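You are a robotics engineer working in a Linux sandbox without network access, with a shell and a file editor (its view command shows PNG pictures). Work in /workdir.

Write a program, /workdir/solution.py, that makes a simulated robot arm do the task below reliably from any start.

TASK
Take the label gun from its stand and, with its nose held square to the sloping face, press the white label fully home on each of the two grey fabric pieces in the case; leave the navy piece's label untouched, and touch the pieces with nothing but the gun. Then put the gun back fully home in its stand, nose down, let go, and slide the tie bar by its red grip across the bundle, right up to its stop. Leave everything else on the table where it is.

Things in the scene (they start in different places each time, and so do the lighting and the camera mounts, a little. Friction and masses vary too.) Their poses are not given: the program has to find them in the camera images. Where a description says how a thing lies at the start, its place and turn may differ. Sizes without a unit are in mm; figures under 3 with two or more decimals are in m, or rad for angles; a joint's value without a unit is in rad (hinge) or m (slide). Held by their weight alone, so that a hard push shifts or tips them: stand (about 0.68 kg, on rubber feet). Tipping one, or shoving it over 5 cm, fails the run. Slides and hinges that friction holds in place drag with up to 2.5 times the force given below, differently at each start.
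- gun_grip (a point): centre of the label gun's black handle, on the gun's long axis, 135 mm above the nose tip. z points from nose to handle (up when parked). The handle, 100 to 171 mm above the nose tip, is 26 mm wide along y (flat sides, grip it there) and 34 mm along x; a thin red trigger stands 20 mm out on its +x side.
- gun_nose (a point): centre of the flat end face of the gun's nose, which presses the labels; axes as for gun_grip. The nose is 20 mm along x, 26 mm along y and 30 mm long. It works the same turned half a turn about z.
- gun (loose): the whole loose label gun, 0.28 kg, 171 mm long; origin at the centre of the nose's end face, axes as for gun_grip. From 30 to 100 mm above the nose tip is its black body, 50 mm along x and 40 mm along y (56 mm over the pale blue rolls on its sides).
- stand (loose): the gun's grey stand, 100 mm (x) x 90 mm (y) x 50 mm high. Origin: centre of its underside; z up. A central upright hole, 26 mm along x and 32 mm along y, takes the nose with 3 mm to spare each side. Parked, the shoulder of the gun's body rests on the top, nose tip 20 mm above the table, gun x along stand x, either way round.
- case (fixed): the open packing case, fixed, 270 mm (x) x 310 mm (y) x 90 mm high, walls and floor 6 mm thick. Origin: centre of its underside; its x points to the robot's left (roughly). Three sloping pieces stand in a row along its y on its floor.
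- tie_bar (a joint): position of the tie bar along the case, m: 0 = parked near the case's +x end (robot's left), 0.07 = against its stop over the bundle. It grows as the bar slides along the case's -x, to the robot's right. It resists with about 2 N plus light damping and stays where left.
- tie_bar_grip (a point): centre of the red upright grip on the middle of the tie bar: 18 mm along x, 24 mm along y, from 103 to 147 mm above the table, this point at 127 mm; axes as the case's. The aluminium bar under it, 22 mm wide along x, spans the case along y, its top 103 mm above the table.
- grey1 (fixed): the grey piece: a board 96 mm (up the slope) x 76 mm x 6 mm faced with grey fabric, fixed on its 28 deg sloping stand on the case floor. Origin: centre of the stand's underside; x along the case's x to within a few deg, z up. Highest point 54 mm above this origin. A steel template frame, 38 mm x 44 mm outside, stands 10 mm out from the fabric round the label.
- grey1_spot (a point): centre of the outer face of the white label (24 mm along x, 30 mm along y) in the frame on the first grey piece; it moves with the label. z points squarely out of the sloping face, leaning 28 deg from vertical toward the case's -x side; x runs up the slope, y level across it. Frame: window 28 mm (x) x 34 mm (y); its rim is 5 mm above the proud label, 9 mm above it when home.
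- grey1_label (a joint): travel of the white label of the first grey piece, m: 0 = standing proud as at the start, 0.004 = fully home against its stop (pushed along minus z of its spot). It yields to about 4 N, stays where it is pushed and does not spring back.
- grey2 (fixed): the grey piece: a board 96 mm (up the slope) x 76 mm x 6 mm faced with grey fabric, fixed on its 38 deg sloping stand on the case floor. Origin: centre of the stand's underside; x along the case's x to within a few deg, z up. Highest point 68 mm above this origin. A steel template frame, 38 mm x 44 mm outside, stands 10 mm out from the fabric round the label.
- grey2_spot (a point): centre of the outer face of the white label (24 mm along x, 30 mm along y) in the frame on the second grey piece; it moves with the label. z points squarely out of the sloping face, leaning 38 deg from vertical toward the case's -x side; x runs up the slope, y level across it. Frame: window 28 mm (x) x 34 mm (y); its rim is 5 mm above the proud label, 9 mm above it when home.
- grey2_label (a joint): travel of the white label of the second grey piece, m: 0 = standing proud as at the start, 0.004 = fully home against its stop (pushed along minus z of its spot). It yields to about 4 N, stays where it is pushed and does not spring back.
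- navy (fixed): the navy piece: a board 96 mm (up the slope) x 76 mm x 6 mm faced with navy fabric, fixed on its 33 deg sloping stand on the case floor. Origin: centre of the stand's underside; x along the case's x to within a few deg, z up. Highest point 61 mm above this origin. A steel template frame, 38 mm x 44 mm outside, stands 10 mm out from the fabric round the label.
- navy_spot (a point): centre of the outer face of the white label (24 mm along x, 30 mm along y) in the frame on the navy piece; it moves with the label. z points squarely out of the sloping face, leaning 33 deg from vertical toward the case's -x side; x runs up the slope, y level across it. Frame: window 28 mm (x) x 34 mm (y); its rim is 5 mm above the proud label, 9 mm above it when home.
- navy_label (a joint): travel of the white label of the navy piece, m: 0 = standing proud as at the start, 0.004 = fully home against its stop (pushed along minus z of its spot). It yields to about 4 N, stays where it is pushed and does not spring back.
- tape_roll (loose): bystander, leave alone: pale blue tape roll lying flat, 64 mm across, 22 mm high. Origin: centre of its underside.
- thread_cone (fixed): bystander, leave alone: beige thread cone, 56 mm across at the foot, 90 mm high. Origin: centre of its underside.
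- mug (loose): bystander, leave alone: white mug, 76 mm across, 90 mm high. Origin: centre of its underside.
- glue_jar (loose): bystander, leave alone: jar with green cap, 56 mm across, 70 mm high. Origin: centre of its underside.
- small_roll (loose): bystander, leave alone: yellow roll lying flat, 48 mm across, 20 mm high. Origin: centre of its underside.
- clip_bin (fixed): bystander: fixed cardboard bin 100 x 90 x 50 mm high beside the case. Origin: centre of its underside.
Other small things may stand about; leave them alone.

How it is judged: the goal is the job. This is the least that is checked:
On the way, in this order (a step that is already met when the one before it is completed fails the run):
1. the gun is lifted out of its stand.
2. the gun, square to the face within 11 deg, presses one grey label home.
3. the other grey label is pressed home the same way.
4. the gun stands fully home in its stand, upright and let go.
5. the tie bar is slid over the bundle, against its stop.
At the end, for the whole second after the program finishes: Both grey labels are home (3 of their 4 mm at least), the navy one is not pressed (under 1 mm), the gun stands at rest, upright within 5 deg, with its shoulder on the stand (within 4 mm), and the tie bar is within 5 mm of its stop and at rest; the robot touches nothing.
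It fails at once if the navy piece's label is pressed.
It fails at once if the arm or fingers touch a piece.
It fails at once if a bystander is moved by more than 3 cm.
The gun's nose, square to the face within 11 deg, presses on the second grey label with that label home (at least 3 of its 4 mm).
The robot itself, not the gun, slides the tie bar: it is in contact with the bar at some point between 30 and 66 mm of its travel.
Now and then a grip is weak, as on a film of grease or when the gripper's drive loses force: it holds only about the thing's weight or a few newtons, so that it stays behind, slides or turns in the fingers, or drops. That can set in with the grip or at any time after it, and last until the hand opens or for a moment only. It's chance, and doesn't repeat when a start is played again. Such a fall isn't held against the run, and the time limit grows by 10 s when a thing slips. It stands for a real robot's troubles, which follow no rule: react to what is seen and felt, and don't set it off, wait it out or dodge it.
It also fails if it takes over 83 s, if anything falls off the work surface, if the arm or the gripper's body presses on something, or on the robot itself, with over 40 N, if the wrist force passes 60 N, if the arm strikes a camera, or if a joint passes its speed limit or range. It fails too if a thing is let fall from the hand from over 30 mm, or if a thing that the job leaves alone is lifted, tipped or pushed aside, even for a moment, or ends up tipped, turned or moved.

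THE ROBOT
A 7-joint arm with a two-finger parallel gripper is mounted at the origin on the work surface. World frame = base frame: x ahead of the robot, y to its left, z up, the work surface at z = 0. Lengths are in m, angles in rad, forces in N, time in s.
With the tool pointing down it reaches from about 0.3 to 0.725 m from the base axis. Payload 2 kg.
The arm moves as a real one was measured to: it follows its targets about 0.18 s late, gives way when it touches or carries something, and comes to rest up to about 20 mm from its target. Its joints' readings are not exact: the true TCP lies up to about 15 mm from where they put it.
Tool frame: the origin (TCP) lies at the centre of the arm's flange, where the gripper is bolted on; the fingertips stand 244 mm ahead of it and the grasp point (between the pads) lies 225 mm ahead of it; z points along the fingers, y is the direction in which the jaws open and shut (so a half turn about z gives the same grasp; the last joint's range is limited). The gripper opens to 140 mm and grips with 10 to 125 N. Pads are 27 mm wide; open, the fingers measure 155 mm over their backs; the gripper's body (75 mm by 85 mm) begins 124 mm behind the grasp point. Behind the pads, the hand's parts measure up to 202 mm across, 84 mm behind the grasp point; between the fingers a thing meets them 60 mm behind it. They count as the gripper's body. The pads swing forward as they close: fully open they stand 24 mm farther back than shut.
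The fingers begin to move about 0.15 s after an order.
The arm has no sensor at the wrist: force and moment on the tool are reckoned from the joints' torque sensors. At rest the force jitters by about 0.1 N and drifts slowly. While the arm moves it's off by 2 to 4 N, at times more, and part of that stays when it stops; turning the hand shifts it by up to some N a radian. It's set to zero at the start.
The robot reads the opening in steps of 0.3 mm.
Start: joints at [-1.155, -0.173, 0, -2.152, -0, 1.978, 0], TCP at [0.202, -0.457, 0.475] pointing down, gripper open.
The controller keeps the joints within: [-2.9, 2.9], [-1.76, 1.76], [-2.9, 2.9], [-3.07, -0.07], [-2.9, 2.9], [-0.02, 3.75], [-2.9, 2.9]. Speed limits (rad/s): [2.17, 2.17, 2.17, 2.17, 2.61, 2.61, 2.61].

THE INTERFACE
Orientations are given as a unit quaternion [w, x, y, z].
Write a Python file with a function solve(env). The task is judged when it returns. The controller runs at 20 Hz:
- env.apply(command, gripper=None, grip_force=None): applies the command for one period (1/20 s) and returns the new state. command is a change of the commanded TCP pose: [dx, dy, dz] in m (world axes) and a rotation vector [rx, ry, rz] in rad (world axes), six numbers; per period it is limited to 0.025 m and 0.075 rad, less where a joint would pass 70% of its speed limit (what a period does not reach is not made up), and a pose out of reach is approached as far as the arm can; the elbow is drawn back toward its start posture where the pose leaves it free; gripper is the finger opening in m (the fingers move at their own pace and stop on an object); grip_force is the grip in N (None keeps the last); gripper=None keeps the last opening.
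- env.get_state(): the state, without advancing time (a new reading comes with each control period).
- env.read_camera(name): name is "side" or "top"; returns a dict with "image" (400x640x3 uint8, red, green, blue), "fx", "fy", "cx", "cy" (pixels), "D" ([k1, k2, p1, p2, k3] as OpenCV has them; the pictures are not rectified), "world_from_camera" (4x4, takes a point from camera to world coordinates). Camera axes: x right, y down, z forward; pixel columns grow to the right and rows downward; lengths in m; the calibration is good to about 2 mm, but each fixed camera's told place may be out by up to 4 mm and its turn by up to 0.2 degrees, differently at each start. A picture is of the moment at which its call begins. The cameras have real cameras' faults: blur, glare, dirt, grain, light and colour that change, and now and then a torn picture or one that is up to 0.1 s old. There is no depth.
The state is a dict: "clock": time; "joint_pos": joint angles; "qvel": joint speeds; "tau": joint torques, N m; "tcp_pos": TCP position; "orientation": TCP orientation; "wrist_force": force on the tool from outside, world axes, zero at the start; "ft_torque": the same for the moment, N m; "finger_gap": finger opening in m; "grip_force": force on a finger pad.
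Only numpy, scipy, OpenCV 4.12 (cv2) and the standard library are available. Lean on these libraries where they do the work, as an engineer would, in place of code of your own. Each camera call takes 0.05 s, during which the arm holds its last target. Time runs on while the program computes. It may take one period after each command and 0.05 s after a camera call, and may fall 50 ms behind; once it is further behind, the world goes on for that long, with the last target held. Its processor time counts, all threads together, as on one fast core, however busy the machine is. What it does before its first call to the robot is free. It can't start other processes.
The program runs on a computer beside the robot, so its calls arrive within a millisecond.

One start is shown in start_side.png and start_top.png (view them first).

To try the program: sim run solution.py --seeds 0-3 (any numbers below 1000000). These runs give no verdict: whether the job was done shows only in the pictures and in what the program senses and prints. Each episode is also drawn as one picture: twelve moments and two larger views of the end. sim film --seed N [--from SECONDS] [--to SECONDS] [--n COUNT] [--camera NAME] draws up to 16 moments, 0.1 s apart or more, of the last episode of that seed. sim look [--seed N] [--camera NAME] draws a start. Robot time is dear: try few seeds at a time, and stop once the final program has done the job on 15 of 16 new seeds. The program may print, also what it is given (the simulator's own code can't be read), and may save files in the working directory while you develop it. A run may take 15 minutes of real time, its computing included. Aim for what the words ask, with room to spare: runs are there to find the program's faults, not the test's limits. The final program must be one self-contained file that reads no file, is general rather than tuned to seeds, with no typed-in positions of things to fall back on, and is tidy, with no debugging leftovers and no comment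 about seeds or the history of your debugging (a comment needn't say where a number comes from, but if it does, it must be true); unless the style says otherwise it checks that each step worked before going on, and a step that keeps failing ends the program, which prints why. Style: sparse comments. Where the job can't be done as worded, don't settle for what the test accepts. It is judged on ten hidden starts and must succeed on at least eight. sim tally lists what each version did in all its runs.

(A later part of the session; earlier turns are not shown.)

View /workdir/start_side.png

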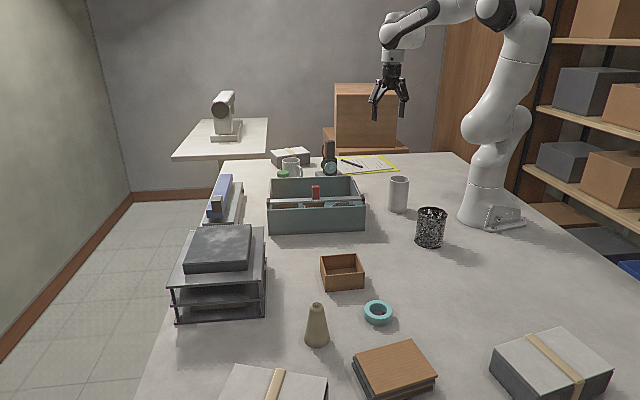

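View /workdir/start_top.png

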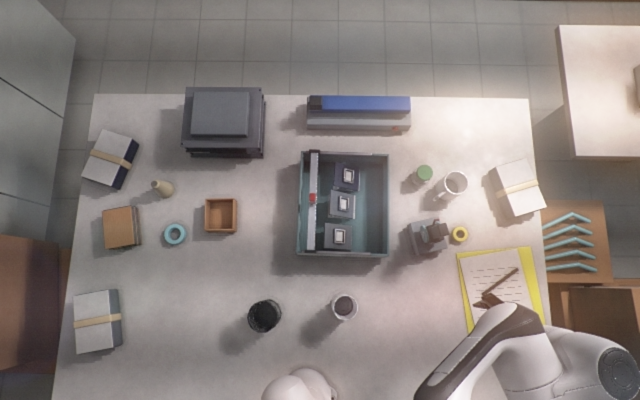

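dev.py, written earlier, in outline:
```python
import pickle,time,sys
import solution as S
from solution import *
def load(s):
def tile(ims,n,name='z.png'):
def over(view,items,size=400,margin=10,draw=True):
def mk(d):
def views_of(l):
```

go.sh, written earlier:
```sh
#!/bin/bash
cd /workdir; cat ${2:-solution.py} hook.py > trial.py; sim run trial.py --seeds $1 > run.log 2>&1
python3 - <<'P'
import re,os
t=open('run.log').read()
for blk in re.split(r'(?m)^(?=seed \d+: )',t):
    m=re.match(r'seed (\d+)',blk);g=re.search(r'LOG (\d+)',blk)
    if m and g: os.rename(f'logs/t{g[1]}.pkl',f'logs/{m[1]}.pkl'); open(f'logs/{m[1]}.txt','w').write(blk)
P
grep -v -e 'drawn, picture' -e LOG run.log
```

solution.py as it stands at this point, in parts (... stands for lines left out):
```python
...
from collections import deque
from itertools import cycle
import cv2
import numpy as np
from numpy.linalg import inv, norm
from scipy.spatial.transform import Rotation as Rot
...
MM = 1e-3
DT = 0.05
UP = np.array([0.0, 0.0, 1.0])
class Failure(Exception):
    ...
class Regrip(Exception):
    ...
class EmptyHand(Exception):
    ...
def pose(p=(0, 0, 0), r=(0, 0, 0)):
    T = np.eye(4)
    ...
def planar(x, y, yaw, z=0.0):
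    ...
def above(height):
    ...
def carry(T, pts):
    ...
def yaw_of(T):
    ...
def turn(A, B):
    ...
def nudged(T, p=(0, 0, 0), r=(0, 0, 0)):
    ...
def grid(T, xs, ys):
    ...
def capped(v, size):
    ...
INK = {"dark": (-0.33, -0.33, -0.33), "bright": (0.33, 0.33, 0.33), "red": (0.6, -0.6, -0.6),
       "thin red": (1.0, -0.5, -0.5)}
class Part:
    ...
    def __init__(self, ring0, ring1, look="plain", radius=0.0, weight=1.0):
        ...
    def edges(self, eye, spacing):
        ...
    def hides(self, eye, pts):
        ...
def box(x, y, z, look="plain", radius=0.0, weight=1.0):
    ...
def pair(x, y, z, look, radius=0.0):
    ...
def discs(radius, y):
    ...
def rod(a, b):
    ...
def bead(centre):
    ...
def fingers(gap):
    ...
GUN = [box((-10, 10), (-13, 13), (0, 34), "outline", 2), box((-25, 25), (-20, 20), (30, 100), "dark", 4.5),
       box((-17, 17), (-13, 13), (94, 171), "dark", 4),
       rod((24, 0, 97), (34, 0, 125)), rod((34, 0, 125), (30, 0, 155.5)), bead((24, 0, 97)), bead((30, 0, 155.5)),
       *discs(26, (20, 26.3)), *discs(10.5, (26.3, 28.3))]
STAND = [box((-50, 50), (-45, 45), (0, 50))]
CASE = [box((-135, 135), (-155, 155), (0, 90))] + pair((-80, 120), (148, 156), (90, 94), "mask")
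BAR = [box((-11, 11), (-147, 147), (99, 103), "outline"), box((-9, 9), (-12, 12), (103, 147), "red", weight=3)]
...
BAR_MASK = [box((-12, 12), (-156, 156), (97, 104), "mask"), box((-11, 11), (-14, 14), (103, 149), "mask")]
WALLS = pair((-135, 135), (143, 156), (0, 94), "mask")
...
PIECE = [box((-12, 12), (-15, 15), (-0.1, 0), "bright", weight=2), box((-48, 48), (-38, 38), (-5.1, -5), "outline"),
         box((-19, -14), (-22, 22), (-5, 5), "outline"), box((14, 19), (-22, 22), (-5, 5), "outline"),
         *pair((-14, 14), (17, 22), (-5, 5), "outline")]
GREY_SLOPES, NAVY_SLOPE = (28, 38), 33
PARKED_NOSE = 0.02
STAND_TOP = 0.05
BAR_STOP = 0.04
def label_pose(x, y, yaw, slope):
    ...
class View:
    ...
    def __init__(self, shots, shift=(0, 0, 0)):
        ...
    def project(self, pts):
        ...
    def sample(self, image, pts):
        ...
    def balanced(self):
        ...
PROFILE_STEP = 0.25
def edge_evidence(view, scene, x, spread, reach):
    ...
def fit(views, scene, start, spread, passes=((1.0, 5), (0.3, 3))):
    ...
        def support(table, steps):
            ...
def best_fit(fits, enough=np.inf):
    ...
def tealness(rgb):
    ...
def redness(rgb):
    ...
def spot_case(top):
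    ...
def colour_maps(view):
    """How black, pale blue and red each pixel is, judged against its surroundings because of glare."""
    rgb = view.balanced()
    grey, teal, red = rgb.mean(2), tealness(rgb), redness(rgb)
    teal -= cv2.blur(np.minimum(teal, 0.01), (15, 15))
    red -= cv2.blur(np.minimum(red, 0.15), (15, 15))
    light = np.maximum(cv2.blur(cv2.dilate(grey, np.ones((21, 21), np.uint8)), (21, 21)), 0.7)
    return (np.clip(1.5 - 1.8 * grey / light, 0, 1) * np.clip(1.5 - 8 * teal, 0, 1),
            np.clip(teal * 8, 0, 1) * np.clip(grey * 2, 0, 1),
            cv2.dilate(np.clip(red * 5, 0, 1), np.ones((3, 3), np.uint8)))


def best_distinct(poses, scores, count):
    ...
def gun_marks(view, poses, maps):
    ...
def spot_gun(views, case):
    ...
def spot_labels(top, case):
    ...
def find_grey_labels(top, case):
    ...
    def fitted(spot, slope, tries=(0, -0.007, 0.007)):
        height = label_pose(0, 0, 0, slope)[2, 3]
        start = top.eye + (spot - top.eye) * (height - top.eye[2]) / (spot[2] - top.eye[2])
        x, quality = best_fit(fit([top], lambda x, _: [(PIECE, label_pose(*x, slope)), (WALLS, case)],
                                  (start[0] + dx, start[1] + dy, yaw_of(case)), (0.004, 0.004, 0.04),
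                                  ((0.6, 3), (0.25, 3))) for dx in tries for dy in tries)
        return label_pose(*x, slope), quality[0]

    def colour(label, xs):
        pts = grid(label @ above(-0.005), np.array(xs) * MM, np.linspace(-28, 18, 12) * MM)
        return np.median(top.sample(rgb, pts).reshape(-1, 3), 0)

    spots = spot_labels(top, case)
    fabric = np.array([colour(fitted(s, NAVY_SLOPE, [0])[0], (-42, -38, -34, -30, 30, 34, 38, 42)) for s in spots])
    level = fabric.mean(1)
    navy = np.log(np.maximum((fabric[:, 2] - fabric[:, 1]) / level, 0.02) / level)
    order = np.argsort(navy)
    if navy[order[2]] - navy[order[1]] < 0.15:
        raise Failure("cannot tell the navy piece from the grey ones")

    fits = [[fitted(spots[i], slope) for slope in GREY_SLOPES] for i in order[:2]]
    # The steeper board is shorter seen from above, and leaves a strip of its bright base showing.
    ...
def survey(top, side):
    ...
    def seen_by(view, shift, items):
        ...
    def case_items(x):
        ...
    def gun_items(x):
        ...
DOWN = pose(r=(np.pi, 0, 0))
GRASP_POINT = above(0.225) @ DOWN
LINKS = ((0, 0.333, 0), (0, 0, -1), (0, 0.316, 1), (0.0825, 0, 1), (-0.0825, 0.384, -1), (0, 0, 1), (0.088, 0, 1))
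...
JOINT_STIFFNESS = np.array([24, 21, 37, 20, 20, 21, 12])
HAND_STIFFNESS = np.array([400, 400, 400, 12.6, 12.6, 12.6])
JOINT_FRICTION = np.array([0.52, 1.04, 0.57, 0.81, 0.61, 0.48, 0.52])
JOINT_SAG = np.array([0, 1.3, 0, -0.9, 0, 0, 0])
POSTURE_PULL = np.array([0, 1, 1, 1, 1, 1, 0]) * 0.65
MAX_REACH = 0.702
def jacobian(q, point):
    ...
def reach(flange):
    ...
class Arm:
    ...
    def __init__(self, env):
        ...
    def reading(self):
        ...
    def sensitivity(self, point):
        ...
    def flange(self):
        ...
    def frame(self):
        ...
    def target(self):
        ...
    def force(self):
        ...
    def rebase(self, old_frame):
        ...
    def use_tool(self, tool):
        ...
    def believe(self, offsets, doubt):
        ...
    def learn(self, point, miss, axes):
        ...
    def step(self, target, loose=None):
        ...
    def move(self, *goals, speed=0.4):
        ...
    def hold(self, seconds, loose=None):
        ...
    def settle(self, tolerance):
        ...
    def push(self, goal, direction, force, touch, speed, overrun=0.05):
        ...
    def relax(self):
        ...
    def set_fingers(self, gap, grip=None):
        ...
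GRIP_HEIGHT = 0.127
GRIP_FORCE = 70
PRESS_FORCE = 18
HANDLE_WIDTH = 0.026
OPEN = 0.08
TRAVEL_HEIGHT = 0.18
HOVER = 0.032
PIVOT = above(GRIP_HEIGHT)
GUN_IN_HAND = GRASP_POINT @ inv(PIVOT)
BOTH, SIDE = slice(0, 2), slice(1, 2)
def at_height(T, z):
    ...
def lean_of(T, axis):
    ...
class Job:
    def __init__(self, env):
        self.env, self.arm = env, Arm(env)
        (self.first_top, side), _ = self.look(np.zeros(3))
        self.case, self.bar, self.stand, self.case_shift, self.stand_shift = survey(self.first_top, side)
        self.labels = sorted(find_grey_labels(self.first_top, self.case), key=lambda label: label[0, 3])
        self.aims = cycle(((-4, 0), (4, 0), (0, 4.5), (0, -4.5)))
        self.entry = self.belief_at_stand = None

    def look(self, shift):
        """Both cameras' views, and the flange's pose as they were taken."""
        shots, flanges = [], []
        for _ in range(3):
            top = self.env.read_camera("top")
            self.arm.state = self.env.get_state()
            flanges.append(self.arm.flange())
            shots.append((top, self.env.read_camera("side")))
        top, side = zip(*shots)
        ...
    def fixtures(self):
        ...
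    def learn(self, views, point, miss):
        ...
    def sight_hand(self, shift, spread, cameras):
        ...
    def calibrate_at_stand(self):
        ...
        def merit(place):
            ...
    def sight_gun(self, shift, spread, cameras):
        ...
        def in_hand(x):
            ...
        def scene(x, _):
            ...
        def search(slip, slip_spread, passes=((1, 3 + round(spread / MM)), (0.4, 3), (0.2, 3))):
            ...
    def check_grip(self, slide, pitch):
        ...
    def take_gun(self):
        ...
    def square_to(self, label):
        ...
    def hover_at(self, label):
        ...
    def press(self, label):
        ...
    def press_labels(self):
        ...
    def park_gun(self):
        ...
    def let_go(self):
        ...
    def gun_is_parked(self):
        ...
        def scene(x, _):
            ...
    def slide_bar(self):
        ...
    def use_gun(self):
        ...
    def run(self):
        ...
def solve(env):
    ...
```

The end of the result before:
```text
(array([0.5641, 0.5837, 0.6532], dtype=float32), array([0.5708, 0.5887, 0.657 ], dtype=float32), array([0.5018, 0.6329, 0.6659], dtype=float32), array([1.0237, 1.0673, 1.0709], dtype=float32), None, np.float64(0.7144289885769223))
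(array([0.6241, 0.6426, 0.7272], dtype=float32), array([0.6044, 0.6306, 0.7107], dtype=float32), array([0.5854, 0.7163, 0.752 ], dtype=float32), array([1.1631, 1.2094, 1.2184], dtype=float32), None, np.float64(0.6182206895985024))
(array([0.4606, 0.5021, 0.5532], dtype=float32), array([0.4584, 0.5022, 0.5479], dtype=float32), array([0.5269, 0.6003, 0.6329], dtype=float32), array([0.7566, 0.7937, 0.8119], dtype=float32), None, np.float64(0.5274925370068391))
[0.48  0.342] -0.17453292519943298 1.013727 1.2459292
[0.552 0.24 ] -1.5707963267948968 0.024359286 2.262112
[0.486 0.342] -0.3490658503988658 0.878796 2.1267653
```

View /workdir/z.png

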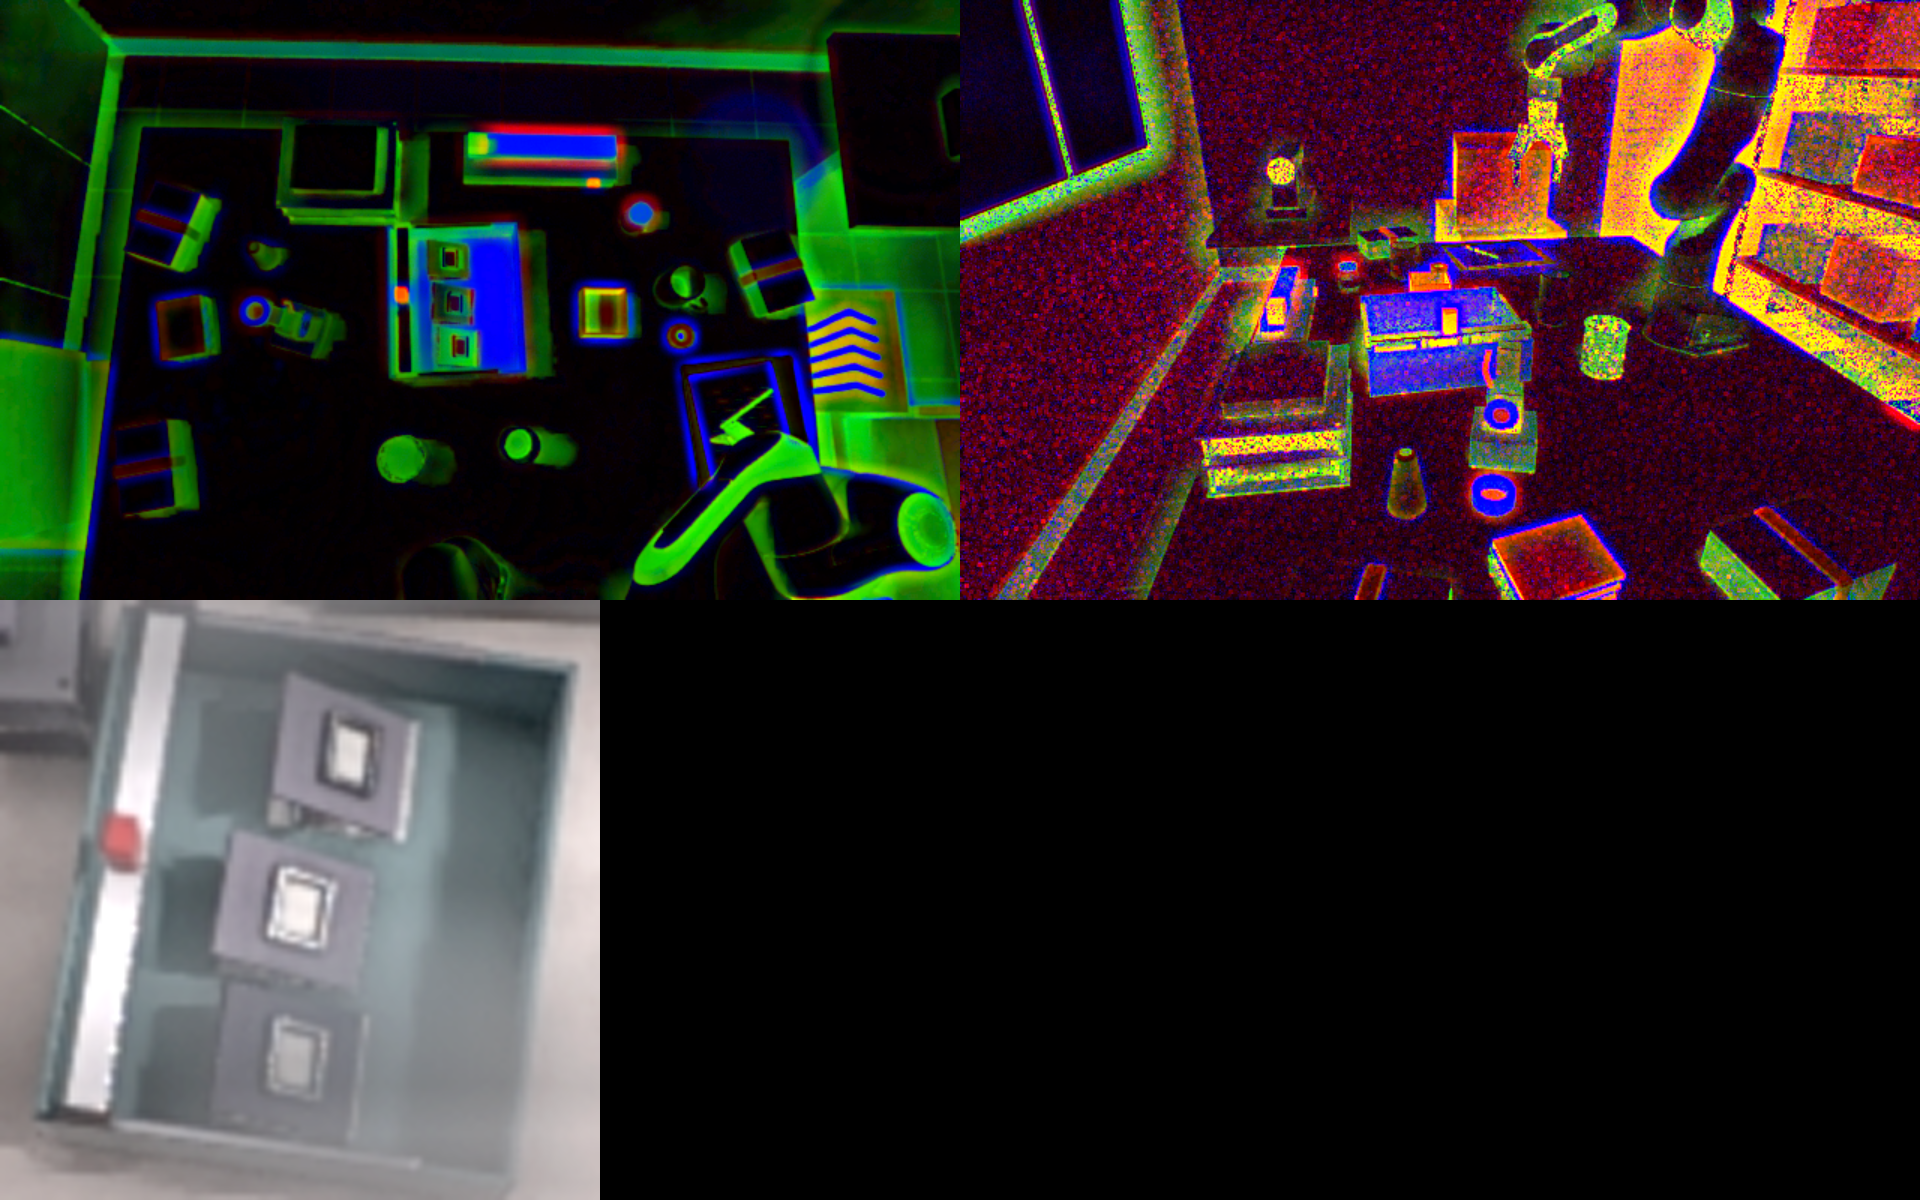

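```bash
cd /workdir && export OMP_NUM_THREADS=1 OPENBLAS_NUM_THREADS=1; cat > t25.py <<'E'
from dev import *
from multiprocessing import Pool
import inspect
O=pickle.load(open('nv.pkl','rb'))
O[388]=[(*o[:4],i==2) for i,o in enumerate(O[388])]
for w in (0,1,2,3,5,1000):
    M=[]
    for s,o in O.items():
        fab,low,flo,lab=(np.array([p[k] for p in o]) for k in range(4));n=np.array([p[4] for p in o]);assert n.sum()==1
        lv=fab.mean(1);a=np.log(np.maximum((fab[:,2]-fab[:,1])/lv,.02)/lv)
        b=np.clip((flo[:,0]-fab[:,0])/np.maximum(lab[:,0]-fab[:,0],.05),-1,1)
        f=a+w*b;M.append((round(float(f[n][0]-f[~n].max()),2),s))
    print(w,sorted(M)[:7],np.median([m for m,_ in M]))
R=pickle.load(open('all4.pkl','rb'));R[340]=((planar(0.5398,0.0224,1.6263),0,planar(.485,.34,-.28)),)
src=inspect.getsource(S.colour_maps)
def one(s):
    vs=load(s);r=R[s][0]
    for i,T in enumerate(spot_gun(vs,r[0])):
        if norm((T-r[2])[:2,3])<.012 and abs(turn(r[2],T)[2])<.45: return i
    return 99
for name,t in (('now',src),('blur3',src.replace('view.balanced()','cv2.GaussianBlur(view.balanced(),(3,3),0)')),('blur5',src.replace('view.balanced()','cv2.GaussianBlur(view.balanced(),(5,5),0)'))):
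    exec(t,S.__dict__)
    with Pool(4) as p: k=p.map(one,list(R))
    print(name,[(i,s) for i,s in zip(k,R) if i])
E
python3 t25.py
```

```text
0 [(0.04, 388), (0.5, 363), (0.52, 22), (0.54, 12), (0.59, 65), (0.82, 69), (0.84, 331)] 2.29
1 [(0.34, 388), (0.58, 22), (0.59, 363), (0.68, 331), (0.71, 12), (0.77, 320), (0.83, 357)] 2.605
2 [(0.52, 331), (0.63, 22), (0.64, 388), (0.65, 320), (0.68, 363), (0.78, 357), (0.87, 12)] 2.8499999999999996
3 [(0.36, 331), (0.54, 320), (0.68, 22), (0.72, 357), (0.76, 363), (0.93, 388), (1.02, 12)] 3.1550000000000002
5 [(0.04, 331), (0.3, 320), (0.59, 304), (0.6, 357), (0.79, 22), (0.88, 385), (0.94, 363)] 3.6950000000000003
1000 [(-293.76, 304), (-277.4, 385), (-174.27, 397), (-162.51, 318), (-159.52, 331), (-141.02, 78), (-117.03, 320)] 291.545
now [(1, 50), (99, 340)]
blur3 [(6, 340)]
blur5 [(2, 340)]
```

```bash
cd /workdir && export OMP_NUM_THREADS=1 OPENBLAS_NUM_THREADS=1; python3 - <<'E'
s=open('solution.py').read()
def rep(a,b):
    global s
    assert s.count(a)==1,(s.count(a),a)
    s=s.replace(a,b)
rep('''    rgb = view.balanced()
    grey, teal''','''    rgb = cv2.GaussianBlur(view.balanced(), (5, 5), 0)
    grey, teal''')
rep('''    def colour(label, xs):
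        pts = grid(label @ above(-0.005), np.array(xs) * MM, np.linspace(-28, 18, 12) * MM)
        return np.median(top.sample(rgb, pts).reshape(-1, 3), 0)

    spots = spot_labels(top, case)
    fabric = np.array([colour(fitted(s, NAVY_SLOPE, [0])[0], (-42, -38, -34, -30, 30, 34, 38, 42)) for s in spots])
    level = fabric.mean(1)
    navy = np.log(np.maximum((fabric[:, 2] - fabric[:, 1]) / level, 0.02) / level)
''','''    def colour(label, xs, ys=range(-28, 19, 4)):
        pts = grid(label @ above(-0.005), np.array(xs) * MM, np.array(ys) * MM)
        return np.median(top.sample(rgb, pts).reshape(-1, 3), 0)

    def navyness(label):
        """Navy is blue and dark; under glare it is still darker than the floor beside it."""
        fabric, floor = colour(label, (-42, -38, -34, -30, 30, 34, 38, 42)), colour(label, (-72, -68, -64))
        white = colour(label, (-6, -3, 0, 3), (-6, 0, 6))
        darker = np.clip((floor - fabric)[0] / max((white - fabric)[0], 0.05), -1, 1)
        return np.log(max((fabric[2] - fabric[1]) / fabric.mean(), 0.02) / fabric.mean()) + 2 * darker

    spots = spot_labels(top, case)
    navy = [navyness(fitted(s, NAVY_SLOPE, [0])[0]) for s in spots]
''')
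rep('''        (self.first_top, side), _ = self.look(np.zeros(3))
        self.case, self.bar, self.stand, self.case_shift, self.stand_shift = survey(self.first_top, side)
        self.labels = sorted(find_grey_labels(self.first_top, self.case), key=lambda label: label[0, 3])
        self.aims = cycle(((-4, 0), (4, 0), (0, 4.5), (0, -4.5)))
        self.entry = self.belief_at_stand = None
''','''        self.aims = cycle(((-4, 0), (4, 0), (0, 4.5), (0, -4.5)))
        self.entry = self.belief_at_stand = None
        for tries_left in (2, 1, 0):
            (self.first_top, side), _ = self.look(np.zeros(3))
            try:
                self.case, self.bar, self.stand, self.case_shift, self.stand_shift = survey(self.first_top, side)
                self.labels = sorted(find_grey_labels(self.first_top, self.case), key=lambda label: label[0, 3])
                break
            except Failure:
                if not tries_left:
                    raise
''')
open('solution.py','w').write(s)
E
python3 t23.py 'list(range(88))+list(range(100,108))+[205]+list(range(300,400))'; python3 - <<'E'
from dev import *
R=pickle.load(open('all4.pkl','rb'))
for s,q,_,r,L in pickle.load(open('o.pkl','rb')):
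    if s not in R or R[s][1] is None: print(s,np.array(q),r[2][:2,3],yaw_of(r[2]),[l[:3,3] for l in L]);continue
    d=[norm((r[i]-R[s][0][i])[:3,3]) for i in (0,2)]+[turn(r[2],R[s][0][2])[2]/40]+[norm((a-b)[:3,3]) for a,b in zip(L,R[s][1])]
    if np.abs(d).max()>.0012: print(s,np.array(d))
E
awk 'length>120{print FILENAME": "FNR}' solution.py
```

```text
case q,q,n  gun q,q,n  navy slope labelq  dshift bar
[ 0.32  0.39  1.    0.23  0.45  1.    0.51  0.04  0.2  -2.55 -2.1  -2.44 89.15]
[ 0.45  0.51  1.    0.37  0.61  1.    2.85  0.25  0.34  0.23  0.17  0.12 99.51]
[  0.56   0.69   5.     0.46   0.73   3.     5.11   0.37   0.47   3.02   1.27   3.24 109.5 ]
2 [  0.38   0.48   1.     0.44   0.73   1.     3.53   0.22   0.2    0.03  -0.38   0.17 104.88]
13 [ 0.44  0.49  1.    0.37  0.63  1.    2.29  0.11  0.24  0.81 -0.06  0.22 98.32]
24 [ 0.41  0.46  1.    0.37  0.71  1.    3.77  0.19  0.23  0.25  0.84  1.48 97.42]
29 [  0.48   0.55   1.     0.4    0.68   1.     2.91   0.12   0.23   0.04  -0.29  -0.12 101.21]
48 [ 0.45  0.46  1.    0.35  0.67  1.    2.41  0.21  0.23 -1.64  0.24 -0.16 89.25]
72 [  0.47   0.58   1.     0.41   0.67   1.     1.62   0.04   0.25  -1.83   0.28  -0.04 103.89]
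81 [ 0.32  0.44  5.    0.4   0.66  1.    3.31  0.28  0.43 -0.03 -0.81 -0.36 94.45]
107 [  0.49   0.47   1.     0.23   0.66   1.     4.51   0.25   0.36   1.4   -0.33   1.25 106.97]
306 [ 0.39  0.43  1.    0.38  0.7   1.    3.86  0.18  0.22 -0.22  0.55  0.25 91.8 ]
358 [ 0.43  0.46  3.    0.39  0.65  1.    1.81  0.27  0.25 -0.26 -0.43  0.32 89.91]
371 [ 0.36  0.51  1.    0.41  0.72  1.    3.5   0.16  0.21  1.03 -0.05 -0.65 99.02]
340 [ 0.409   0.4058  1.      0.3825  0.6537  3.      1.2503  0.1622  0.309   0.5144  0.183   0.7268 99.9217] [0.4797 0.3432] -0.27391390501623436 [array([0.633 , 0.0362, 0.0422]), array([0.5363, 0.0238, 0.0482])]
388 [  0.4149   0.5454   1.       0.3854   0.556    1.       0.6196   0.2303   0.3189  -1.3567   0.4655  -0.9342 105.1456] [ 0.588 -0.312] -0.2656013913483985 [array([0.6186, 0.0156, 0.0422]), array([ 0.7142, -0.0105,  0.0482])]
```

```bash
cd /workdir && sim run solution.py --seeds 500-507 2>&1 | tee f2.log | grep -v -e printed -e drawn | cut -c1-200
```

```text
seed 500: ran (43.19 s, 1.24 s of it while the program computed)
  peaks (forces smoothed over 0.04 s; joint_speed as a share of its limit): {'wrist_N': 18.48, 'joint_speed': 0.47}
    Label home: 18 N, 5.2 mm deep, 0.6 deg off square
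    Label home: 19 N, 4.3 mm deep, 0.3 deg off square
    Gun parked
    Tie bar at its stop: seen 0.3 mm from it
seed 501: ran (44.84 s, 1.29 s of it while the program computed)
  peaks (forces smoothed over 0.04 s; joint_speed as a share of its limit): {'wrist_N': 20.03, 'joint_speed': 0.7}
    Label home: 20 N, 4.4 mm deep, 1.6 deg off square
    Label home: 19 N, 5.8 mm deep, 1.4 deg off square
    Gun parked
    Tie bar at its stop: seen 1.2 mm from it
seed 502: ran (45.33 s, 1.32 s of it while the program computed)
  peaks (forces smoothed over 0.04 s; joint_speed as a share of its limit): {'wrist_N': 21.02, 'joint_speed': 0.7}
    Label home: 19 N, 5.9 mm deep, 0.2 deg off square
    Label home: 19 N, 4.9 mm deep, 1.4 deg off square
    Gun parked
    Tie bar at its stop: seen 0.3 mm from it
seed 503: ran (44.02 s, 1.32 s of it while the program computed)
  peaks (forces smoothed over 0.04 s; joint_speed as a share of its limit): {'wrist_N': 19.86, 'joint_speed': 0.63}
    Label home: 19 N, 4.5 mm deep, 0.4 deg off square
    Label home: 18 N, 5.9 mm deep, 1.6 deg off square
    Gun parked
    Tie bar at its stop: seen 1.5 mm from it
seed 504: ran (42.84 s, 1.24 s of it while the program computed)
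  peaks (forces smoothed over 0.04 s; joint_speed as a share of its limit): {'wrist_N': 20.01, 'joint_speed': 0.59}
    Label home: 18 N, 4.0 mm deep, 0.6 deg off square
    Label home: 18 N, 3.9 mm deep, 1.7 deg off square
    Gun parked
    Tie bar at its stop: seen 1.0 mm from it
seed 505: ran (45.94 s, 1.24 s of it while the program computed)
  peaks (forces smoothed over 0.04 s; joint_speed as a share of its limit): {'wrist_N': 21.54, 'joint_speed': 0.7}
    Label home: 18 N, 5.4 mm deep, 1.0 deg off square
    Label home: 19 N, 3.6 mm deep, 4.1 deg off square
    Gun parked
    Tie bar at its stop: seen 0.8 mm from it
seed 506: ran (44.99 s, 1.29 s of it while the program computed)
  peaks (forces smoothed over 0.04 s; joint_speed as a share of its limit): {'wrist_N': 21.37, 'joint_speed': 0.72}
    Label home: 20 N, 5.3 mm deep, 0.3 deg off square
    Label home: 19 N, 5.1 mm deep, 0.8 deg off square
    Gun parked
    Tie bar at its stop: seen 0.7 mm from it
seed 507: ran (42.98 s, 1.23 s of it while the program computed)
  peaks (forces smoothed over 0.04 s; joint_speed as a share of its limit): {'wrist_N': 20.06, 'joint_speed': 0.46}
    Label home: 17 N, 5.0 mm deep, 0.2 deg off square
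    Label home: 20 N, 4.7 mm deep, 1.2 deg off square
    Gun parked
    Tie bar at its stop: seen 0.9 mm from it
8 run
```

```bash
cd /workdir && sim run solution.py --seeds 508-515 2>&1 | tee f3.log | grep -v -e printed -e drawn | cut -c1-200; sim tally | tail -12; grep drawn f2.log | sed -n 6p
```

```text
seed 508: ran (45.34 s, 1.29 s of it while the program computed)
  peaks (forces smoothed over 0.04 s; joint_speed as a share of its limit): {'wrist_N': 18.59, 'joint_speed': 0.71}
    Label home: 19 N, 5.2 mm deep, 1.6 deg off square
    Label home: 20 N, 6.2 mm deep, 0.5 deg off square
    Gun parked
    Tie bar at its stop: seen 0.5 mm from it
seed 509: ran (45.05 s, 1.45 s of it while the program computed)
  peaks (forces smoothed over 0.04 s; joint_speed as a share of its limit): {'wrist_N': 19.19, 'joint_speed': 0.44}
    Label home: 18 N, 5.8 mm deep, 0.3 deg off square
    Label home: 19 N, 5.3 mm deep, 1.0 deg off square
    Gun parked
    Tie bar at its stop: seen 1.4 mm from it
seed 510: ran (44.33 s, 1.33 s of it while the program computed)
  peaks (forces smoothed over 0.04 s; joint_speed as a share of its limit): {'wrist_N': 20.78, 'joint_speed': 0.7}
    Label home: 19 N, 5.5 mm deep, 0.2 deg off square
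    Label home: 18 N, 2.6 mm deep, 0.9 deg off square
    Gun parked
    Tie bar at its stop: seen 0.9 mm from it
seed 511: ran (45.02 s, 1.37 s of it while the program computed)
  peaks (forces smoothed over 0.04 s; joint_speed as a share of its limit): {'wrist_N': 22.16, 'joint_speed': 0.72}
    Label home: 20 N, 5.6 mm deep, 2.0 deg off square
    Label home: 19 N, 6.0 mm deep, 1.0 deg off square
    Gun parked
    Tie bar at its stop: seen 5.7 mm from it
seed 512: ran (44.54 s, 1.29 s of it while the program computed)
  peaks (forces smoothed over 0.04 s; joint_speed as a share of its limit): {'wrist_N': 20.24, 'joint_speed': 0.49}
    Label home: 21 N, 4.4 mm deep, 0.1 deg off square
    Label home: 19 N, 5.0 mm deep, 0.4 deg off square
    Gun parked
    Tie bar at its stop: seen 1.5 mm from it
seed 513: ran (50.33 s, 1.73 s of it while the program computed)
  peaks (forces smoothed over 0.04 s; joint_speed as a share of its limit): {'wrist_N': 19.86, 'joint_speed': 0.71}
    Parking the gun for a new grip: the gun slipped in the fingers
    Label home: 18 N, 4.9 mm deep, 0.8 deg off square
    Label home: 19 N, 3.9 mm deep, 1.4 deg off square
    Gun parked
    Tie bar at its stop: seen 1.2 mm from it
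seed 514: ran (46.07 s, 1.27 s of it while the program computed)
  peaks (forces smoothed over 0.04 s; joint_speed as a share of its limit): {'wrist_N': 21.01, 'joint_speed': 0.7}
    Label home: 19 N, 3.6 mm deep, 0.7 deg off square
    Label home: 18 N, 4.8 mm deep, 0.5 deg off square
    Gun parked
    Tie bar at its stop: seen 0.0 mm from it
seed 515: ran (2.97 s, 0.77 s of it while the program computed)
  peaks (forces smoothed over 0.04 s; joint_speed as a share of its limit): {'wrist_N': 0.04, 'joint_speed': 0.0}
    Stopped: cannot tell the navy piece from the grey ones
8 run
version 4, exp2.py: 2 runs, on seeds 1-2; peak wrist force 1 N, highest fall 0 mm, largest shift of a thing to be left alone 0 mm
version 5, trial.py: 4 runs, on seeds 0,6,9,17; peak wrist force 21 N, highest fall 0 mm, largest shift of a thing to be left alone 0 mm
version 6, grab.py: 160 runs, on seeds 28-87,300-399; peak wrist force 0 N, highest fall 0 mm, largest shift of a thing to be left alone 0 mm
version 7, trial.py: 4 runs, on seeds 17,24,29,37; peak wrist force 28 N, highest fall 0 mm, largest shift of a thing to be left alone 0 mm
version 8, trial.py: 12 runs, on seeds 17,24,29,65,100-107; peak wrist force 26 N, highest fall 0 mm, largest shift of a thing to be left alone 0 mm
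version 9, trial.py: 1 runs, on seeds 103; peak wrist force 22 N, highest fall 0 mm, largest shift of a thing to be left alone 0 mm
version 10, trial.py: 1 runs, on seeds 104; peak wrist force 19 N, highest fall 0 mm, largest shift of a thing to be left alone 0 mm
version 11, trial.py: 1 runs, on seeds 100; peak wrist force 21 N, highest fall 0 mm, largest shift of a thing to be left alone 0 mm
version 12, trial.py: 1 runs, on seeds 105; peak wrist force 5 N, highest fall 51 mm, largest shift of a thing to be left alone 0 mm
version 13, solution.py: 8 runs, on seeds 200-207; peak wrist force 22 N, highest fall 0 mm, largest shift of a thing to be left alone 0 mm
version 14, trial.py: 1 runs, on seeds 205; peak wrist force 0 N, highest fall 0 mm, largest shift of a thing to be left alone 0 mm
version 15, solution.py as it stands: 16 runs, on seeds 500-515; peak wrist force 22 N, highest fall 0 mm, largest shift of a thing to be left alone 0 mm
seed 505 drawn, picture: /workdir/pics/film_235_505.png
```

```bash
cd /workdir && export OMP_NUM_THREADS=1 OPENBLAS_NUM_THREADS=1; cp solution.py solution_v15.py; grep drawn f3.log | grep -e 511 -e 513; ./go.sh 511,515 | cut -c1-150 | grep -v ' gun '; python3 - <<'E'
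from dev import *
l=log(515)['looks'][0]; pickle.dump(dict(top=[l['shots'][0]]*3,side=[l['shots'][1]]*3),open(f'data/515.pkl','wb'))
top,side=load(515);r=survey(top,side);print(r[0][:2,3],spot_labels(top,r[0]))
ims=[over(top,[(CASE,r[0])],600,0,False),over(side,[(CASE,r[0])],600,0,False)]
L=log(511);l=L['looks'][-1];j=l['job'];print('start bar',L['looks'][1]['job']['bar'])
vs=views_of(l)
for st in np.arange(.03,.06,.005): print(fit(vs,lambda x,_:[(BAR,j['case']@pose((x[0],0,0)))],[st],[.005]))
ims+=[over(vs[0],[(CASE,j['case']),(BAR,j['case']@pose((.04,0,0)))],600,0)]
print([(round(s[0]['clock'],1),(inv(j['case'])@s[2])[0,3].round(4),s[0]['wrist_force'].round(0)) for s in L['steps'][-90:-40:5]])
tile(ims,3)
E
```

View /workdir/z.png

```text
seed 511 drawn, picture: /workdir/pics/film_243_511.png
seed 513 drawn, picture: /workdir/pics/film_243_513.png
seed 511: ran (46.03 s, 1.62 s of it while the program computed)
  peaks (forces smoothed over 0.04 s; joint_speed as a share of its limit): {'wrist_N': 21.2, 'joint_speed': 0.72}
  printed:
    Label home: 20 N, 6.4 mm deep, 1.7 deg off square
    Label home: 19 N, 6.1 mm deep, 1.0 deg off square
    Gun parked
    Tie bar at its stop: seen 5.7 mm from it
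seed 515: ran (2.97 s, 0.77 s of it while the program computed)
  peaks (forces smoothed over 0.04 s; joint_speed as a share of its limit): {'wrist_N': 0.04, 'joint_speed': 0.0}
  printed:
    Stopped: cannot tell the navy piece from the grey ones
2 run
[ 0.6044 -0.0454] [array([ 0.5067, -0.0711,  0.047 ]), array([ 0.6965, -0.0222,  0.047 ]), array([ 0.6045, -0.056 ,  0.047 ])]
start bar 0.09318557874949976
(array([0.0344]), array([0.5593, 0.6365], dtype=float32))
(array([0.0344]), array([0.5558, 0.6372], dtype=float32))
(array([0.0347]), array([0.5634, 0.6351], dtype=float32))
(array([0.0346]), array([0.5632, 0.6347], dtype=float32))
(array([0.0346]), array([0.5779, 0.6265], dtype=float32))
(array([0.0344]), array([0.5593, 0.6359], dtype=float32))
[(39.9, np.float64(0.0931), array([1., 2., 0.])), (40.1, np.float64(0.0935), array([1., 4., 1.])), (40.4, np.float64(0.0897), array([ 1.,  7., -0.])), (40.6, np.float64(0.0729), array([2., 5., 1.])), (40.9, np.float64(0.0603), array([2., 5., 2.])), (41.1, np.float64(0.048), array([2., 6., 3.])), (41.4, np.float64(0.0371), array([-2.,  7.,  6.])), (41.6, np.float64(0.0366), array([-1., 12.,  6.])), (41.9, np.float64(0.0361), array([-3., 17.,  7.])), (42.1, np.float64(0.0356), array([-3., 20.,  6.]))]
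```

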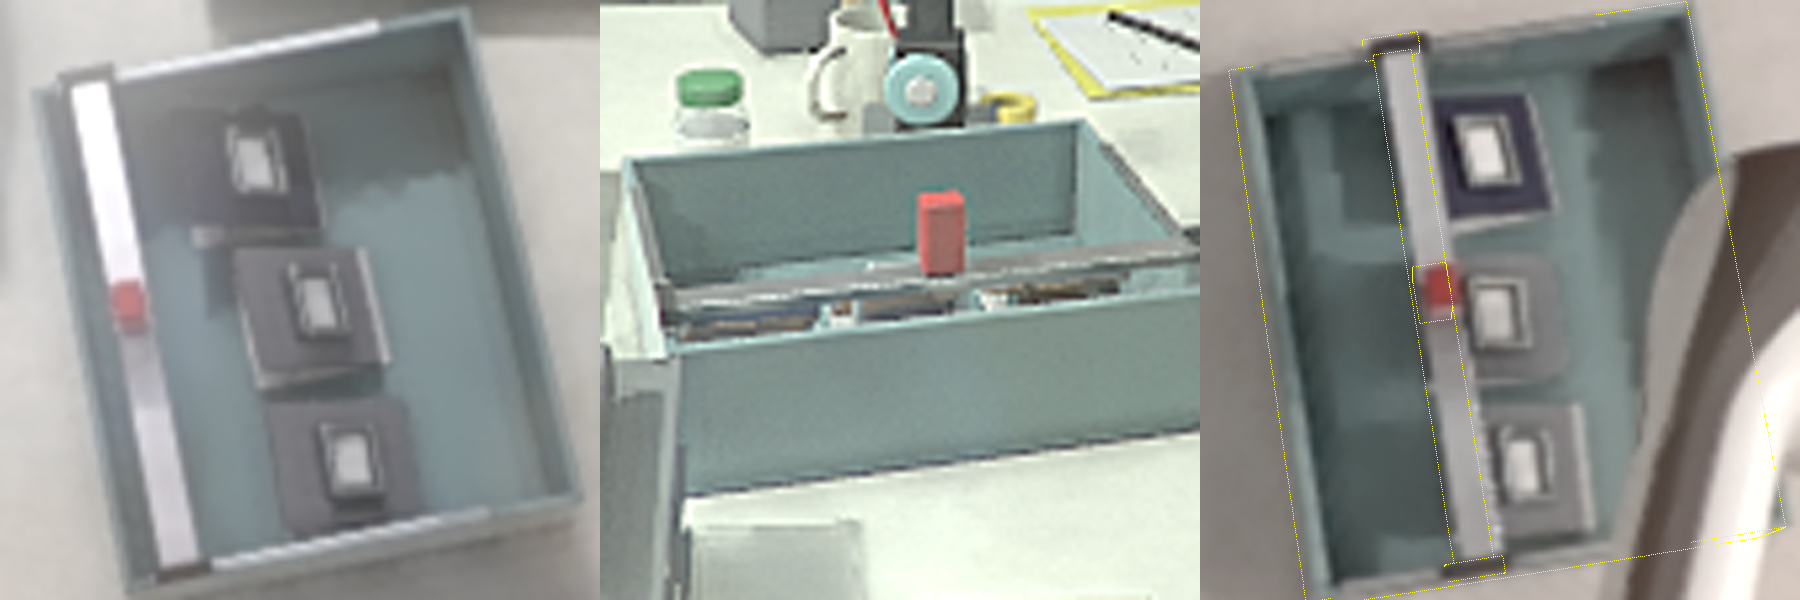

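```bash
cd /workdir && export OMP_NUM_THREADS=1 OPENBLAS_NUM_THREADS=1; python3 - <<'E' 2>/dev/null
from dev import *
G=[];N=[]
for sd in (511,101,102,103,104,106,107,100,17,24,29,65):
    L=log(sd);j=L['looks'][1]['job'];a=views_of(L['looks'][0])[0];b=views_of(L['looks'][-1])[0]
    labs=list(j['labels'])
    sp=max(spot_labels(a,j['case']),key=lambda s:min(norm(s[:2]-l[:2,3]) for l in labs))
    x,_=fit([a],lambda x,_:[(PIECE,label_pose(*x,33))],(*sp[:2],yaw_of(j['case'])),(.004,.004,.04),((.6,3),(.25,3)));labs.append(label_pose(*x,33))
    row=[]
    for T in labs:
        c=[]
        for v in (a,b):
            xs=np.arange(-20,20.1,.25)*MM;p=v.sample(v.image,grid(T,xs,np.linspace(-.008,.008,9))).mean((1,2));g=np.gradient(p)
            lo=xs[xs<-.005][g[xs<-.005].argmax()];m=(xs>.005)&(xs<.017);hi=xs[m][g[m].argmin()];c.append((lo,hi))
        e=carry(inv(T),a.eye);k=e[0]/e[2]
        row.append((c[1][1]-c[0][1])/k*1e3)
    print(sd,np.round(row,1));G+=row[:2];N.append(row[2])
print(np.median(G),np.median(N))
E
cmp solution.py solution_v15.py && echo unchanged
```

View /workdir/pics/film_243_513.png

```text
511 [0. 0. 0.]
101 [-2.9  0.   1.9]
102 [-0.4  0.   0. ]
103 [ 9.5  9.4 12.3]
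104 [0.  7.8 0. ]
106 [-12.1  -3.4  -5.4]
107 [ 0.   7.5 -1.5]
100 [-8.2  0.3  8.8]
17 [-11.4   0.    0.3]
24 [ 0.  -1.   0.4]
29 [-7.4  0.   0. ]
65 [0.  0.5 0. ]
0.0 0.0
unchanged
```

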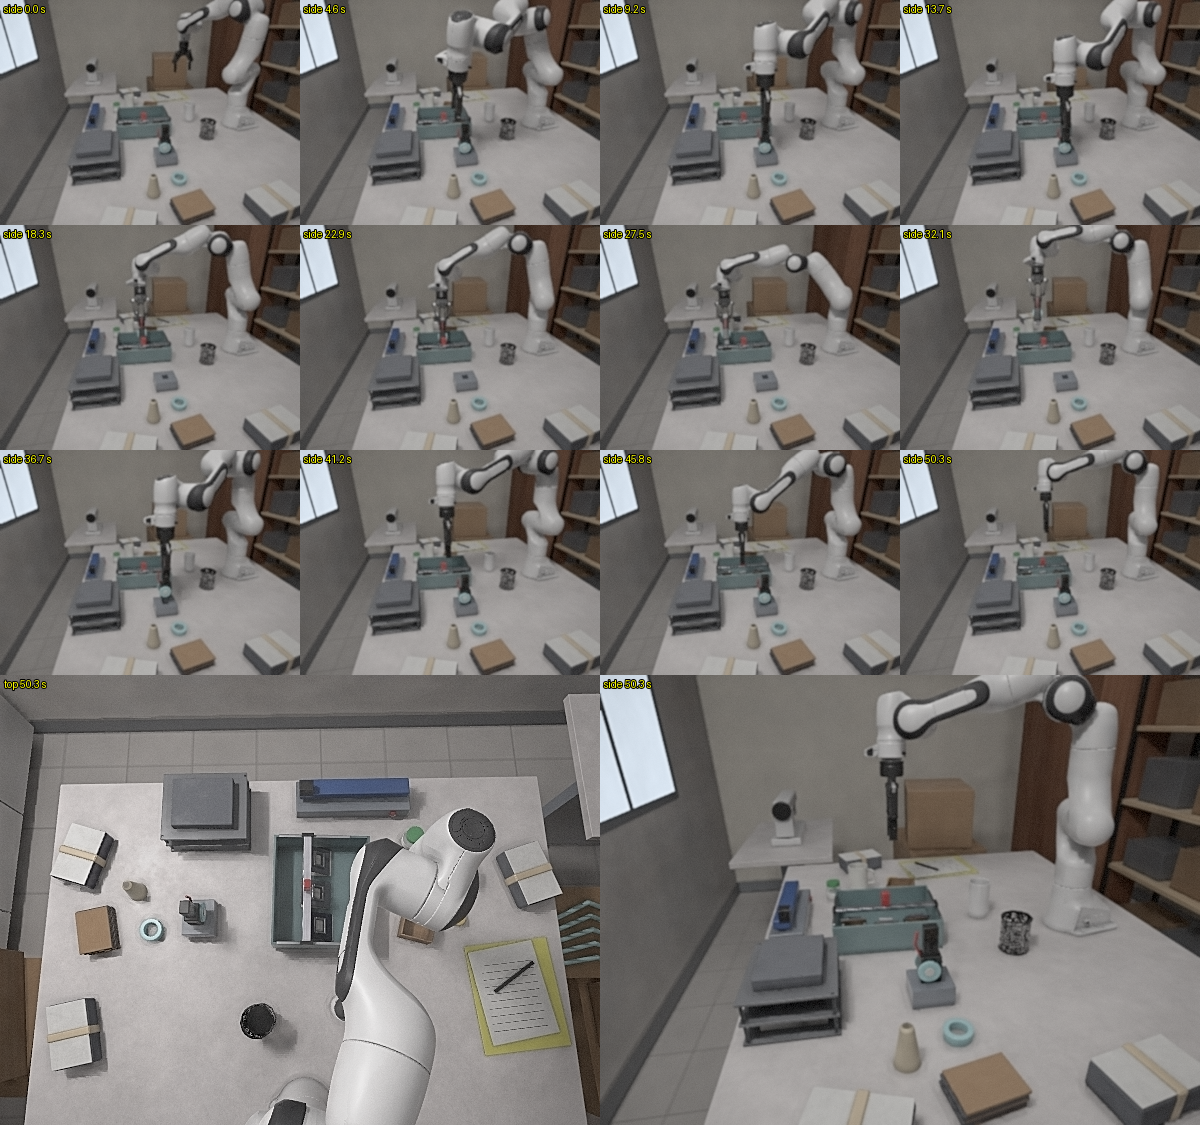

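```bash
cd /workdir && export OMP_NUM_THREADS=1 OPENBLAS_NUM_THREADS=1; python3 - <<'E' 2>/dev/null
from dev import *
G=[];N=[];ims=[]
for sd in (511,101,102,104,106,107,100,17,24,29,65):
    L=log(sd);j=L['looks'][1]['job'];a=views_of(L['looks'][0])[0];b=views_of(L['looks'][-1])[0]
    labs=list(j['labels'])
    sp=max(spot_labels(a,j['case']),key=lambda s:min(norm(s[:2]-l[:2,3]) for l in labs))
    x,_=fit([a],lambda x,_:[(PIECE,label_pose(*x,33))],(*sp[:2],yaw_of(j['case'])),(.004,.004,.04),((.6,3),(.25,3)));labs.append(label_pose(*x,33))
    row=[];col=[]
    for T in labs:
        c=[];pr=[]
        for v in (a,b):
            xs=np.arange(-20,20.1,.25)*MM;p=cv2.GaussianBlur(v.sample(v.image,grid(T,xs,np.linspace(-.008,.008,9))).mean((1,2))[None],(0,1),3)[0];g=np.gradient(p)
            m=(xs>-.0145)&(xs<-.004);w=np.maximum(g[m]-.5*g[m].max(),0);c.append((xs[m]@w)/w.sum())
            im=v.sample(v.image,grid(T,np.arange(-30,30,.5)*MM,np.arange(-28,28,.5)*MM));pr.append((np.clip(im/np.percentile(im,99),0,1)[...,::-1]*255).astype(np.uint8))
        e=carry(inv(T),a.eye);row.append((c[1]-c[0])/(e[0]/e[2])*1e3);col.append(np.hstack(pr))
    ims.append(np.vstack(col));cv2.putText(ims[-1],str(sd),(2,12),0,.45,(0,0,255),1)
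    print(sd,np.round(row,1));G+=row[:2];N.append(row[2])
print(np.nanmedian(G),np.nanmedian(N));tile([cv2.copyMakeBorder(i,0,12,0,12,0) for i in ims],6)
E
```

View /workdir/z.png

```text
511 [ 3.1  3.7 -0. ]
101 [3.  4.2 0.1]
102 [4.  2.  1.1]
104 [3.3 4.9 0. ]
106 [ 2.5  3.  10.8]
107 [5.6 4.9 0.7]
100 [5.9 3.9 0.4]
17 [3.2 4.6 0.4]
24 [ 4.8  4.8 -0. ]
29 [ 2.1  1.8 -0.6]
65 [3.6 4.2 0.3]
3.7730103276414195 0.25558651599626714
```

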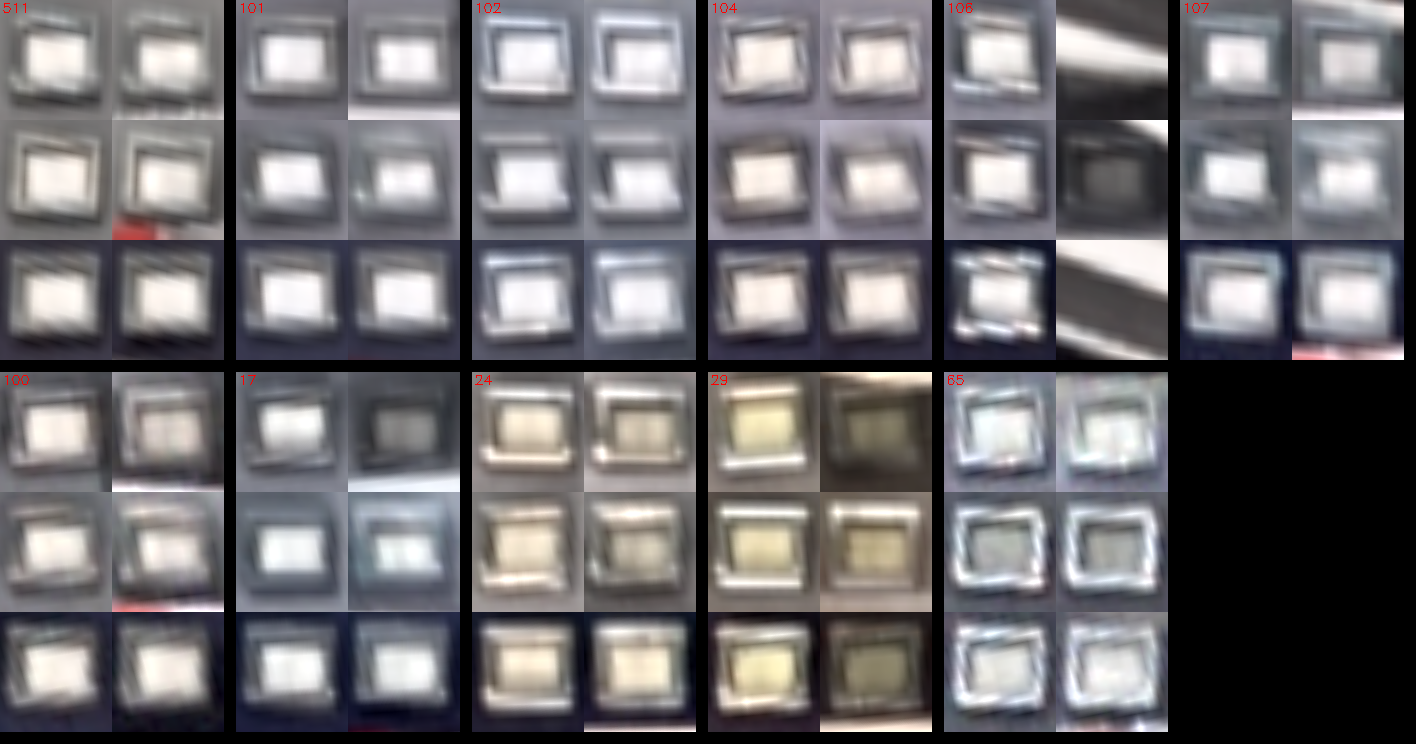

